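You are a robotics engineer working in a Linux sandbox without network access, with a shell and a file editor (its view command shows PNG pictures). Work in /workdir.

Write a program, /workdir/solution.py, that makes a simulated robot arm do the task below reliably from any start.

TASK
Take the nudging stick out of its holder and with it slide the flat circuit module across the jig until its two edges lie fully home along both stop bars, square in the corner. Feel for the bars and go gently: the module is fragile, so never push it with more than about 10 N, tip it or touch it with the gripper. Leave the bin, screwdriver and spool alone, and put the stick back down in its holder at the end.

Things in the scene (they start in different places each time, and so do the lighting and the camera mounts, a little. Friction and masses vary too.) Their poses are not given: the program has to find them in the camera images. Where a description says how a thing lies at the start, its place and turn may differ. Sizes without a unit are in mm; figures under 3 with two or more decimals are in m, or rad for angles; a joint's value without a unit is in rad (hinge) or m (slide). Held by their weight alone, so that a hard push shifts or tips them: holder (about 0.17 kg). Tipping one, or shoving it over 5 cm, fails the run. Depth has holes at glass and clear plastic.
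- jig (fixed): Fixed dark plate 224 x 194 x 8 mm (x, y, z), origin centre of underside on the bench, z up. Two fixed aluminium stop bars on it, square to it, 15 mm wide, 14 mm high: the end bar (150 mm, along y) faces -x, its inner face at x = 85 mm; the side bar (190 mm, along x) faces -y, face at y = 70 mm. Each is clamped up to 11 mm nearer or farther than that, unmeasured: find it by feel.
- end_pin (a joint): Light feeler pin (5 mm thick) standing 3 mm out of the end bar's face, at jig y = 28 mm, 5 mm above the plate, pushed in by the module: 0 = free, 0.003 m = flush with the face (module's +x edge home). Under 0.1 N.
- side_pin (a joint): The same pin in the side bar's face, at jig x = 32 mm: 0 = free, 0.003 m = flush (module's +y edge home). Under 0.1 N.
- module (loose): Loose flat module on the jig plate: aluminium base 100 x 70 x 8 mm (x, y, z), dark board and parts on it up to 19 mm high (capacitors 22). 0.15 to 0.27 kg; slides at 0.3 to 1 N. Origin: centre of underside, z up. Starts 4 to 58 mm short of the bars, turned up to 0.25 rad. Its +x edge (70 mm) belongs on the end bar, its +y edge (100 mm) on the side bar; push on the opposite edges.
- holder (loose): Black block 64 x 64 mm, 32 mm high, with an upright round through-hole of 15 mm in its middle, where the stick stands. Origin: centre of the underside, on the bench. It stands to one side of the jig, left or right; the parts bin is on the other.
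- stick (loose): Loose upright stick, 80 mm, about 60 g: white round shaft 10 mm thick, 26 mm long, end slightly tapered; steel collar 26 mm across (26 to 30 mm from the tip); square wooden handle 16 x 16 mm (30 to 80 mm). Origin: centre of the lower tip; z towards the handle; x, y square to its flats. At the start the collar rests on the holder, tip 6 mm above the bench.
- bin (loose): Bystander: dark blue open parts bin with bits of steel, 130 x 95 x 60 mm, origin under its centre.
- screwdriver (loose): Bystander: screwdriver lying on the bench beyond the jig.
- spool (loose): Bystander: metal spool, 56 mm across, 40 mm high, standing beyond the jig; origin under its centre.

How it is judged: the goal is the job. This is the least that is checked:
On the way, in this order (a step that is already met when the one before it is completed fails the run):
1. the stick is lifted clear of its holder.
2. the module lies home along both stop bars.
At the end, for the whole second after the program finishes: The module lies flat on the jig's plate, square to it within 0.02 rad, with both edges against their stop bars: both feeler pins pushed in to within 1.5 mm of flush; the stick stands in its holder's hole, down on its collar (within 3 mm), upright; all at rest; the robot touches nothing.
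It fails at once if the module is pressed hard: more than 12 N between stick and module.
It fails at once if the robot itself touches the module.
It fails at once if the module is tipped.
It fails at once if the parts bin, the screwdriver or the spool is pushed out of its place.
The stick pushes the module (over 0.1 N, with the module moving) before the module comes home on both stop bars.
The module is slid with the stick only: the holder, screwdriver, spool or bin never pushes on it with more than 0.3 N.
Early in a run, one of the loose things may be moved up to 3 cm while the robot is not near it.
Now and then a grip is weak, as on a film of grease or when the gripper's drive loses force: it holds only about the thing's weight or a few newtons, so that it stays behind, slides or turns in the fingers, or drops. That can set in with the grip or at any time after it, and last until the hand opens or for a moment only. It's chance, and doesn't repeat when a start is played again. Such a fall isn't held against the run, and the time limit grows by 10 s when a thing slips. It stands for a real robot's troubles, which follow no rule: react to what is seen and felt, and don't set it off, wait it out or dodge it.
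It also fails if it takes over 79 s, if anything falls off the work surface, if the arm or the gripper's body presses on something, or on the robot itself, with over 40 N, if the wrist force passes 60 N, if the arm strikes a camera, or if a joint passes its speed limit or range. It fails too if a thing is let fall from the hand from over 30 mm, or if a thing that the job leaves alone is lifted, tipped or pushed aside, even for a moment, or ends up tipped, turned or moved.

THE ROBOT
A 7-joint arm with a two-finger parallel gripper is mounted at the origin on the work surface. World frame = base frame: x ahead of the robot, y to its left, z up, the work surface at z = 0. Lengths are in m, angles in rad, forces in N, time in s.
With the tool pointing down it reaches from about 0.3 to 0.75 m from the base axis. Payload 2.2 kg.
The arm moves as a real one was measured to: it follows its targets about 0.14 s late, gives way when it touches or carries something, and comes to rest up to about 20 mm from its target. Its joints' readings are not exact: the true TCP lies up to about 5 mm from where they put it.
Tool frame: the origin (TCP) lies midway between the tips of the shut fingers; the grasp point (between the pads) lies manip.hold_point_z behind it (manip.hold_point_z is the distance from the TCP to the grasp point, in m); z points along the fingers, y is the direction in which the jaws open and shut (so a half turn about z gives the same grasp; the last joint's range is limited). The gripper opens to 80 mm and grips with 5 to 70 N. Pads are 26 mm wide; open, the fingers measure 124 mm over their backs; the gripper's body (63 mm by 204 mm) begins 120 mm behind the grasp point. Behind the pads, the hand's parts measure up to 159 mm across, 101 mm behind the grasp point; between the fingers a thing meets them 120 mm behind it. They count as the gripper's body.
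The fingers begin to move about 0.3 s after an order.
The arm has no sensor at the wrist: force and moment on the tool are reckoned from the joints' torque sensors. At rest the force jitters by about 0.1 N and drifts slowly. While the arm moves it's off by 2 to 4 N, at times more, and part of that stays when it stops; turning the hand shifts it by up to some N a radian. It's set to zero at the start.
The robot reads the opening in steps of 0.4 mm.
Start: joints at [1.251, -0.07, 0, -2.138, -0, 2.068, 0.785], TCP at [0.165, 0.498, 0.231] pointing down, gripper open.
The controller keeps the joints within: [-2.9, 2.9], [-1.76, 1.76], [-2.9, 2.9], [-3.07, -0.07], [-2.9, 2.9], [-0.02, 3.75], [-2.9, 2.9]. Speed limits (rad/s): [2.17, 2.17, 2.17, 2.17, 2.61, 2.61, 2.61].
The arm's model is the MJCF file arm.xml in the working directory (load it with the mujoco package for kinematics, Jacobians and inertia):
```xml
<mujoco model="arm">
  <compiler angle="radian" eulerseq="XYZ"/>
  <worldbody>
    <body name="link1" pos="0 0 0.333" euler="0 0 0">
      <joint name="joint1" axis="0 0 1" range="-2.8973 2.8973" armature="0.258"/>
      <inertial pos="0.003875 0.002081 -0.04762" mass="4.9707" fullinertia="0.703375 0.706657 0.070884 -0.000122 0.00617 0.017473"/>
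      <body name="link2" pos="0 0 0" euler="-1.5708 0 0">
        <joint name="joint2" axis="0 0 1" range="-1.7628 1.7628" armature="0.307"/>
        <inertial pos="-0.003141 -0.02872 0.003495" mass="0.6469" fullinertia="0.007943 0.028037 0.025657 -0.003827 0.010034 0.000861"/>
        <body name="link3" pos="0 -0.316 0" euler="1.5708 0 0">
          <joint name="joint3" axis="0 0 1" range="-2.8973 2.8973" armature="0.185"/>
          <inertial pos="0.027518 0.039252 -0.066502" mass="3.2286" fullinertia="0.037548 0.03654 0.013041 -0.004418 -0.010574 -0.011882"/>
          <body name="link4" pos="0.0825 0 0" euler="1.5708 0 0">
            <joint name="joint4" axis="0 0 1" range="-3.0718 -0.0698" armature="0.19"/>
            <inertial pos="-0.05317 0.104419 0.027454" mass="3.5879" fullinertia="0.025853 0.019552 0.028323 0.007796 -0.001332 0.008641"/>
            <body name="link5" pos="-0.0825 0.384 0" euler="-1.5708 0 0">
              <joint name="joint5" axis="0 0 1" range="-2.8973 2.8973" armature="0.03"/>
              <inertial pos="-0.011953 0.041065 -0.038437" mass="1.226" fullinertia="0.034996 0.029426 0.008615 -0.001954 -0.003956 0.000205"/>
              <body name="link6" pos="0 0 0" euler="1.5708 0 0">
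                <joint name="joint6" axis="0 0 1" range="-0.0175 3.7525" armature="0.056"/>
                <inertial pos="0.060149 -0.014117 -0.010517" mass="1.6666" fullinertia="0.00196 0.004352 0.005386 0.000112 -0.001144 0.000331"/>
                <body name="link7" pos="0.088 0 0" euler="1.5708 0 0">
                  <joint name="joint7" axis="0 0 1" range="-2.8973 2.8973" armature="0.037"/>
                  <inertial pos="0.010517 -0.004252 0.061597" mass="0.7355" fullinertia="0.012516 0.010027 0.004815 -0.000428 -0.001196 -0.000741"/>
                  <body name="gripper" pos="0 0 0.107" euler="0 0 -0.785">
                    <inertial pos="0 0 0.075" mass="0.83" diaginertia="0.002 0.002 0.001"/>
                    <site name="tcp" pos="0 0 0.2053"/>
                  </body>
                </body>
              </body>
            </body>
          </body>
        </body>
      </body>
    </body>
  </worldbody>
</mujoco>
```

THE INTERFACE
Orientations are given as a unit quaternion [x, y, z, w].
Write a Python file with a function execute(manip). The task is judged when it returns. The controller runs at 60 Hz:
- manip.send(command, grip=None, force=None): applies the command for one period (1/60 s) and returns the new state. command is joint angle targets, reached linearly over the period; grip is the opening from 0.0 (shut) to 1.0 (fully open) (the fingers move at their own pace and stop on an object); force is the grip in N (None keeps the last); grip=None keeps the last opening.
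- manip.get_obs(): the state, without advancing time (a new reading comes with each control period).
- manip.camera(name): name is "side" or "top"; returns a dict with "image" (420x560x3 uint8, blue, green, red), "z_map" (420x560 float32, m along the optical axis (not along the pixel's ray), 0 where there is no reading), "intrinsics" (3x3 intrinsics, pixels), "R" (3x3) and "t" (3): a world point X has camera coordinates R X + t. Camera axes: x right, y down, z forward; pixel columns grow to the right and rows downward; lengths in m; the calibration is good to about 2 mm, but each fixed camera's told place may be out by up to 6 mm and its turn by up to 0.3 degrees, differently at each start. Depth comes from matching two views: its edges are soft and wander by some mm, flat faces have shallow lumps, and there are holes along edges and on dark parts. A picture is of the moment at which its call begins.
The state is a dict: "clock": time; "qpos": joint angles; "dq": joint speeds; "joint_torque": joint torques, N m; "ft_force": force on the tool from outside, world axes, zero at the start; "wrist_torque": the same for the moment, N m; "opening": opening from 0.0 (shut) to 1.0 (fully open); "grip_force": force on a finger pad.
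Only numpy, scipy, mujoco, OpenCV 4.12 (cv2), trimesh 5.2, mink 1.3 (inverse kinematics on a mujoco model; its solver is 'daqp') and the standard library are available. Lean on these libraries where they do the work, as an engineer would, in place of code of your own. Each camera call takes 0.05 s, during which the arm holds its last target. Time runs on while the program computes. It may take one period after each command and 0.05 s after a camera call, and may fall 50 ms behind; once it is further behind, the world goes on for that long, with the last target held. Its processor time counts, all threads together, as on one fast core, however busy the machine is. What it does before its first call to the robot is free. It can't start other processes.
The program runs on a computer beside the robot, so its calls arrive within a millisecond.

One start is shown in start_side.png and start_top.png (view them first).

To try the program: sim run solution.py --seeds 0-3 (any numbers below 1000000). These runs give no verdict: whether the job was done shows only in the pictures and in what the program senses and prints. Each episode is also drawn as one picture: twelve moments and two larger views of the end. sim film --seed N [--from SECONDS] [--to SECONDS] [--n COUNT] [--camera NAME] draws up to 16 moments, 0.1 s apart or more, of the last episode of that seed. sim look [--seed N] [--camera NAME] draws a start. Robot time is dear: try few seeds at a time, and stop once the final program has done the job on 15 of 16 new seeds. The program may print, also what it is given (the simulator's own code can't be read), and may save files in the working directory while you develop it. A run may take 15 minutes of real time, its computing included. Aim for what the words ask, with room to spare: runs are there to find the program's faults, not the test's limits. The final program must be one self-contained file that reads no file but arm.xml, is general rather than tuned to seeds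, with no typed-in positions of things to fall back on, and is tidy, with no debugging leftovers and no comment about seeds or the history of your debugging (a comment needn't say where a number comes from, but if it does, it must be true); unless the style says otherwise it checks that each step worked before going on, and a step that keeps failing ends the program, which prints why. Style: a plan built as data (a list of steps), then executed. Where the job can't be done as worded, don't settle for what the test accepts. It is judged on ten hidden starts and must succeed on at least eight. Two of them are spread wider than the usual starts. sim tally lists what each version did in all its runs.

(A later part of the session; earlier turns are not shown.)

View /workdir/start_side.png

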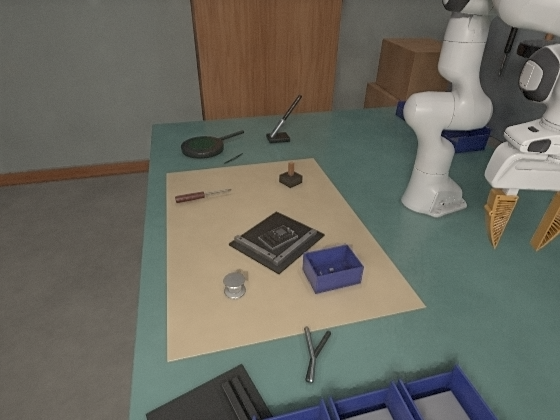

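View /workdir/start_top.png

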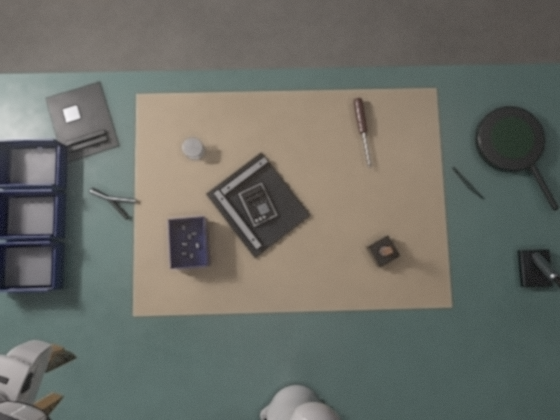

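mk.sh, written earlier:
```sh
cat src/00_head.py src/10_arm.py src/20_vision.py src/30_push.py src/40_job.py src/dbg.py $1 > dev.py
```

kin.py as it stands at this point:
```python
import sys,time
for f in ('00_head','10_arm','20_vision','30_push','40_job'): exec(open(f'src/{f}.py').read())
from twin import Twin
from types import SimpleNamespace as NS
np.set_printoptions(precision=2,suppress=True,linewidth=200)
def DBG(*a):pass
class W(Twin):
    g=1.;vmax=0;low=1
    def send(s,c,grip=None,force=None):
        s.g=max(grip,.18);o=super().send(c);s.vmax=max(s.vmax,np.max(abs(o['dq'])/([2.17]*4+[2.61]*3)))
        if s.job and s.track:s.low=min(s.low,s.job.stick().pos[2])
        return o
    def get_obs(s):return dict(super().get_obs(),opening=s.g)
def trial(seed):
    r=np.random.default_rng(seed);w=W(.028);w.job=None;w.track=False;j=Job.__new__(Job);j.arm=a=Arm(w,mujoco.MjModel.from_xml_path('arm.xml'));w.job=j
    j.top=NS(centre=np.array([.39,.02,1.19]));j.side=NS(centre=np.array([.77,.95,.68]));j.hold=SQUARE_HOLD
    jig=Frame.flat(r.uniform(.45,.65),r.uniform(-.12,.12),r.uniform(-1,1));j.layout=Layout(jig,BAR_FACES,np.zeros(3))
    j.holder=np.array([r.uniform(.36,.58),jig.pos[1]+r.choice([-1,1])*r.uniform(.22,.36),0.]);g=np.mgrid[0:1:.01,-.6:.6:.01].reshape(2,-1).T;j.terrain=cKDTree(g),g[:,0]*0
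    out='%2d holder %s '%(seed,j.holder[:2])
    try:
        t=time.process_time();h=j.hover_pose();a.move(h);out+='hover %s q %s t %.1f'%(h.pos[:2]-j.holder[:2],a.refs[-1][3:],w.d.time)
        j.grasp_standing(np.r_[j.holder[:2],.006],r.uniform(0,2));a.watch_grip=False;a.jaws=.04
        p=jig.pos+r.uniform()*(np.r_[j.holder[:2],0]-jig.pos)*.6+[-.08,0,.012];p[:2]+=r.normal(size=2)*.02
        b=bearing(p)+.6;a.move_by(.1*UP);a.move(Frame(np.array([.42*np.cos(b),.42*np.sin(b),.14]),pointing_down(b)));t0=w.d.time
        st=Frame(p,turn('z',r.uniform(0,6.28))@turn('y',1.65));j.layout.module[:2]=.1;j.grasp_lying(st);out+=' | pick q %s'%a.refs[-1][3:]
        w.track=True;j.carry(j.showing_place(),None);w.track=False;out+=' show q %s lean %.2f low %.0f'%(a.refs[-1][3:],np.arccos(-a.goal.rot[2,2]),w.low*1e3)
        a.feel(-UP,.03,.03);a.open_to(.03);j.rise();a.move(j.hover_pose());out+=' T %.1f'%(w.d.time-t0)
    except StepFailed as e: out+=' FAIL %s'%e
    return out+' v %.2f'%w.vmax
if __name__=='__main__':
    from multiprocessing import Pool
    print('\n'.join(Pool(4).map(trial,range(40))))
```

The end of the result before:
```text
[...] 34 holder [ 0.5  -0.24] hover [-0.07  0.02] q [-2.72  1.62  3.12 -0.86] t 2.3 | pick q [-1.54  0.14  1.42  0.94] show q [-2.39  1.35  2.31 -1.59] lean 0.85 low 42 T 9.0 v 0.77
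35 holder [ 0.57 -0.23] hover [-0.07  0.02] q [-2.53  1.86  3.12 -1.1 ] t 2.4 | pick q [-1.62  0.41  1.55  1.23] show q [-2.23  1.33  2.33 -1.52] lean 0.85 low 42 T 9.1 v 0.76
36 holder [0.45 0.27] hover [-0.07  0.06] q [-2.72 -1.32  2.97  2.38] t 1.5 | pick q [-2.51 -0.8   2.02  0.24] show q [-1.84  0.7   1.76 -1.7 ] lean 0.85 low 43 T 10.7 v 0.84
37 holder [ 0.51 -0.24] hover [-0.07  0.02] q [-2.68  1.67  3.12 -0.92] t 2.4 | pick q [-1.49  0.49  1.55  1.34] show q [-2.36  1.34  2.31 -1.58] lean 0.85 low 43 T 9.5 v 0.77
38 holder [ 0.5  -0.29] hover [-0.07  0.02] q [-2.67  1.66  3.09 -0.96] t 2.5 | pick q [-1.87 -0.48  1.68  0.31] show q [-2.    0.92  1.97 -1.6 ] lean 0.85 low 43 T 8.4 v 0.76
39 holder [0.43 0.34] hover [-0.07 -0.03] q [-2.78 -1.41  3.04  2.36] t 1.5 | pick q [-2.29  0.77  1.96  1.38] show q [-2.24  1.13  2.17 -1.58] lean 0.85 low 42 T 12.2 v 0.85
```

```bash
cd /workdir; sed -i "s/out+=' FAIL %s'%e/out+=' FAIL %s %s %s'%(e,st.pos,st.rot[:,2])/; s/range(40)/[2,3,11]/" kin.py; OMP_NUM_THREADS=1 python kin.py; sed -i 's/^_V=.*/_V=.2/' src/drop.py; sh mk.sh; rm data/run_2189* ; sim run dev.py --seeds 8-11
```

```text
 2 holder [ 0.38 -0.37] hover [-0.08 -0.04] q [-2.66  1.35  2.88 -0.96] t 3.0 FAIL the fallen stick lies where the fingers cannot safely get at it [ 0.42 -0.07  0.01] [-0.92 -0.38 -0.08] v 0.71
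 3 holder [ 0.49 -0.34] hover [-0.07  0.03] q [-2.61  1.68  3.04 -1.04] t 2.6 FAIL the fallen stick lies where the fingers cannot safely get at it [ 0.37 -0.02  0.01] [-0.77  0.63 -0.08] v 0.76
11 holder [ 0.37 -0.35] hover [-0.08 -0.05] q [-2.73  1.29  2.89 -0.91] t 3.0 FAIL the fallen stick lies where the fingers cannot safely get at it [ 0.4  -0.06  0.01] [-0.68  0.73 -0.08] v 0.70
seed 8: ran (39.74 s, 1.59 s of it while the program computed)
  peaks (forces smoothed over 0.04 s; joint_speed as a share of its limit): {'wrist_N': 5.59, 'joint_speed': 0.79}
  printed:
      0.0 bars [0.0955 0.0705] [0.094  0.0717]
      0.0 holder 1.417008
      0.0 survey [ 0.516 -0.18   0.1  ] [0.5018 0.0357 0.    ] 0.45587229295426535 [0.0947 0.0711] [-0.0054 -0.0076 -0.0332]
      3.4 holder 1.4080069
      3.4 stick yaw 0.0008360710448276354 [ 0.0053  0.2177 -0.2397 -0.1515]
      3.4 holder [ 0.5163 -0.1815  0.143 ] [ 0.0001  0.005  -0.0108] 0.08564057736048525
      3.4 hand [-1.1989 -3.6779  0.8116] 4.169605137566461
      7.1 gap 0.0139527950310559
      8.1 follow 0.0 0.004 -1.1102230246251565e-16 0.84548104
      8.1 holder moved [ 0.1207 -0.6661 -6.5682]
      8.1 held [ 0. -0.] [-2.0674  1.8387 -0.0235 -0.0002 -0.1016 -0.169   0.3614] [ 0.9392 -0.0002 34.148 ] 6.16090603737626
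      8.1 module [50.2046 43.6379] [-0.0055 -0.0076 -0.0319] [0.0947 0.0711]
      11.3 felt 1.9 4.1 17.4 26.0
      11.3 plate 0.0018307953171328092
      13.5 stroke 0 False 0.47 [-0.0287 -0.0114  0.0117] 0.0139527950310559
      18.8 felt 3.1 4.1 60.7 72.2
      18.8 stroke 1 True -1.43 [ 0.0263 -0.0025  0.0119] 0.0139527950310559
      23.1 felt 3.1 4.1 36.4 48.3
      23.1 stroke 0 True -0.76 [-0.0095  0.0276  0.0113] 0.0139527950310559
      26.3 felt 3.0 4.0 18.8 30.5
      26.3 stroke 1 True -1.44 [ 0.0341 -0.0025  0.0116] 0.0139527950310559
      29.5 felt 3.6 4.1 18.9 30.2
      29.5 stroke 0 True -0.76 [-0.0095  0.0256  0.0112] 0.0139527950310559
      31.5 follow 0.0 0.006 -1.1102230246251565e-16 0.8503401
      31.5 holder moved [ 0.0873 -0.5572 -8.9348]
      31.5 held [ 0. -0.] [ 2.0276 -0.5004  0.0149  0.0003 -0.6726 -0.3068  0.8472] [-0.3734  0.0001 34.6431] 7.214039567242747
      31.5 module [-0.7051  1.5621] [ 0.0455  0.0345 -0.0139] [0.0947 0.0711]
      35.3 felt 1.9 4.3 20.1 29.6
      35.3 seat 0 0.0013096330087993303
      38.1 end 0.08274251753778744
    Done: the module is home and the stick is back in its holder.
    /workdir/data/run_219564367.pkl
seed 9: ran (40.82 s, 1.57 s of it while the program computed)
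  peaks (forces smoothed over 0.04 s; joint_speed as a share of its limit): {'wrist_N': 5.6, 'joint_speed': 0.79}
  printed:
      0.0 bars [0.0905 0.0695] [0.0896 0.0688]
      0.0 holder 1.3849837
      0.0 survey [ 0.396 -0.244  0.3  ] [0.4586 0.0883 0.    ] 0.44858025737457 [0.09   0.0692] [-0.0106  0.0053  0.1357]
      3.9 holder 1.3797961
      3.9 stick yaw 0.33730857632003547 [ 0.5864  0.746   0.2919 -0.0667]
      3.9 holder [ 0.3947 -0.2432  0.2334] [ 0.0015 -0.0036 -0.0177] 0.08439719699260473
      3.9 hand [2.6212 3.135  2.5292] 3.6506538812794167
      7.4 gap 0.0139527950310559
      8.7 follow 0.002 0.006 -1.1102230246251565e-16 0.8936585
      8.7 holder moved [-0.0886 -1.0368  2.0735]
      8.7 held [ 0. -0.] [-0.9322  0.7373 -0.0041  0.0001  0.3777 -0.2407  0.2447] [ 0.7376  0.0001 35.2623] 4.990583251396517
      8.7 module [50.6542 28.9265] [-0.0106  0.0052  0.1352] [0.09   0.0692]
      12.2 felt 1.1 5.7 17.6 26.0
      12.2 plate 0.0008576917174555887
      14.5 stroke 0 False 0.27 [-0.0332  0.0097  0.0107] 0.0139527950310559
      19.9 felt 3.4 4.2 58.5 66.8
      19.9 stroke 1 True -4.28 [ 0.0218 -0.0016  0.011 ] 0.0139527950310559
      24.2 felt 3.3 4.1 36.3 48.3
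      24.2 stroke 0 True -0.44 [-0.0146  0.0256  0.0101] 0.0139527950310559
      27.5 felt 2.7 4.1 21.2 30.5
      27.5 stroke 1 True -4.15 [ 0.0297 -0.0017  0.0104] 0.0139527950310559
      30.7 felt 3.4 4.0 18.2 30.2
      30.7 stroke 0 True -0.35 [-0.0146  0.0234  0.0102] 0.0139527950310559
      32.9 follow 0.002 0.008 -1.1102230246251565e-16 0.8790244
      32.9 holder moved [ 0.0069 -0.0255  0.656 ]
      32.9 held [ 0. -0.] [-0.8363  0.4408 -0.0127  0.0002  0.7766 -0.3144  0.18  ] [ 0.9644  0.0003 34.8177] 5.001522503878129
      32.9 module [-1.8088  0.2007] [ 0.0418  0.034  -0.0248] [0.09   0.0692]
      36.6 felt 1.2 5.6 19.3 29.4
      36.6 seat 0 0.0012181711951287331
      39.2 end 0.0856398077117716
    Done: the module is home and the stick is back in its holder.
    /workdir/data/run_219565064.pkl
seed 10: ran (37.25 s, 1.75 s of it while the program computed)
  peaks (forces smoothed over 0.04 s; joint_speed as a share of its limit): {'wrist_N': 5.68, 'joint_speed': 0.84}
  printed:
      0.0 bars [0.0855 0.0825] [0.0843 0.0846]
      0.0 holder 1.2750471
      0.0 survey [0.496 0.356 0.4  ] [ 0.4737 -0.0428  0.    ] -0.5723657041561163 [0.0849 0.0835] [0.001  0.0086 0.2189]
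      2.7 holder 1.2515384
      2.7 stick yaw -0.1594679918551374 [ 0.1006  1.1959 -0.1389 -0.1832]
      2.7 holder [0.4942 0.3549 0.3963] [-0.0023  0.0055  0.0064] 0.08505419688598004
      2.7 hand [ 1.2229 -4.9177 -0.1263] 7.363342799324993
      6.6 gap 0.0139527950310559
      7.7 follow 0.002 0.004 -1.1102230246251565e-16 0.76003915
      7.7 holder moved [-0.1499 -0.1372  7.5826]
      7.7 held [ 0. -0.] [-1.011   0.393   0.0027  0.      2.94   -1.4707  0.7136] [ 1.139   0.     35.6068] 6.464140676041763
      7.7 module [33.8582 40.0641] [0.001  0.0085 0.2188] [0.0849 0.0835]
      11.3 felt 2.2 4.3 19.1 26.0
      11.3 plate 0.0004042188526812915
      15.3 felt 3.2 4.1 64.2 72.7
      15.3 stroke 1 True -3.83 [-0.0067  0.0124  0.0102] 0.0139527950310559
      19.7 felt 4.1 4.1 43.0 54.9
      19.7 stroke 0 True 0.63 [-0.0207  0.0403  0.0094] 0.0139527950310559
      22.9 felt 2.4 4.2 21.0 30.0
      22.9 stroke 1 True -4.19 [0.0244 0.0127 0.0102] 0.0139527950310559
      25.9 felt 2.9 4.1 16.6 29.9
      25.9 stroke 0 True 0.72 [-0.0208  0.0374  0.0097] 0.013595031055900621
      28.6 follow 0.002 0.004 -1.1102230246251565e-16 0.7571009
      28.6 holder moved [-0.1676 -0.1168  6.6206]
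      28.6 held [ 0. -0.] [ 0.9928  0.4035  0.0134 -0.0002  2.3858 -2.5673  0.625 ] [ 0.7877 -0.0002 35.1991] 10.066264282244932
      28.6 module [ 0.4616 -1.303 ] [ 0.0344  0.0498 -0.0004] [0.0849 0.0835]
      32.7 felt 2.2 4.0 20.9 29.6
      32.7 seat 0 0.0007518231136441934
      35.6 end 0.08461340216723523
    Done: the module is home and the stick is back in its holder.
    /workdir/data/run_219562772.pkl
seed 11: ran (36.98 s, 1.67 s of it while the program computed)
  peaks (forces smoothed over 0.04 s; joint_speed as a share of its limit): {'wrist_N': 5.35, 'joint_speed': 0.85}
  printed:
      0.0 bars [0.0745 0.0735] [0.0761 0.0723]
      0.0 holder 1.2927666
      0.0 survey [0.436 0.38  0.1  ] [ 0.4837 -0.1151  0.    ] -0.7518484424534331 [0.0753 0.0729] [ 0.0036 -0.0061  0.143 ]
      2.8 holder 1.2779506
      2.8 stick yaw 0.18896410768803917 [ 0.5442  1.845  -0.1189 -0.4631]
      2.8 holder [0.4353 0.3822 0.0247] [ 0.0095 -0.0018  0.0241] 0.08359452684660174
      2.8 hand [-5.14   -2.5311  0.553 ] 8.515583155459597
      6.7 gap 0.0139527950310559
      7.8 follow 0.002 0.004 -1.1102230246251565e-16 0.73463416
      7.8 holder moved [-0.1021 -0.1001 23.3178]
      7.8 held [ 0. -0.] [-0.7572  0.1616 -0.0055  0.      1.1802 -0.9851  0.2483] [ 0.4912  0.     35.8376] 5.508898915203978
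      7.8 module [21.662  43.9766] [ 0.0036 -0.0061  0.1426] [0.0753 0.0729]
      11.2 felt 1.0 4.6 14.1 26.0
      11.2 plate 0.004259475808261769
      14.8 felt 3.0 4.2 62.7 75.5
      14.8 stroke 1 True 0.38 [-0.0049 -0.0025  0.0139] 0.013237267080745341
      19.4 felt 3.9 4.3 38.0 45.9
      19.4 stroke 0 True -3.65 [-0.0261  0.0291  0.0135] 0.013237267080745341
      22.5 felt 3.5 4.1 17.6 29.9
      22.5 stroke 1 True 0.3 [ 0.0142 -0.0024  0.0139] 0.013237267080745341
      25.7 felt 3.7 4.1 21.7 29.9
      25.7 stroke 0 True -3.49 [-0.0263  0.0273  0.0134] 0.013237267080745341
      28.5 follow 0.002 0.004 -1.1102230246251565e-16 0.70829266
      28.5 holder moved [-0.1103 -0.1241 22.1247]
      28.5 held [-0.004 -0.   ] [ 0.3466 -4.3131  0.003   0.0002  1.3119 -0.6835  0.1248] [ 0.2896  0.0002 40.1505] 6.208267753676739
      28.5 module [-1.585   0.6091] [ 0.0269  0.0373 -0.0081] [0.0753 0.0729]
      32.4 felt 2.6 4.0 22.4 29.7
      32.4 seat 0 -0.00013915514659230618
      35.4 end 0.08345645443865202
    Done: the module is home and the stick is back in its holder.
    /workdir/data/run_219562800.pkl
seed 8 drawn, picture: /workdir/pics/film_18_8.png
seed 9 drawn, picture: /workdir/pics/film_18_9.png
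seed 10 drawn, picture: /workdir/pics/film_18_10.png
seed 11 drawn, picture: /workdir/pics/film_18_11.png
4 run
```

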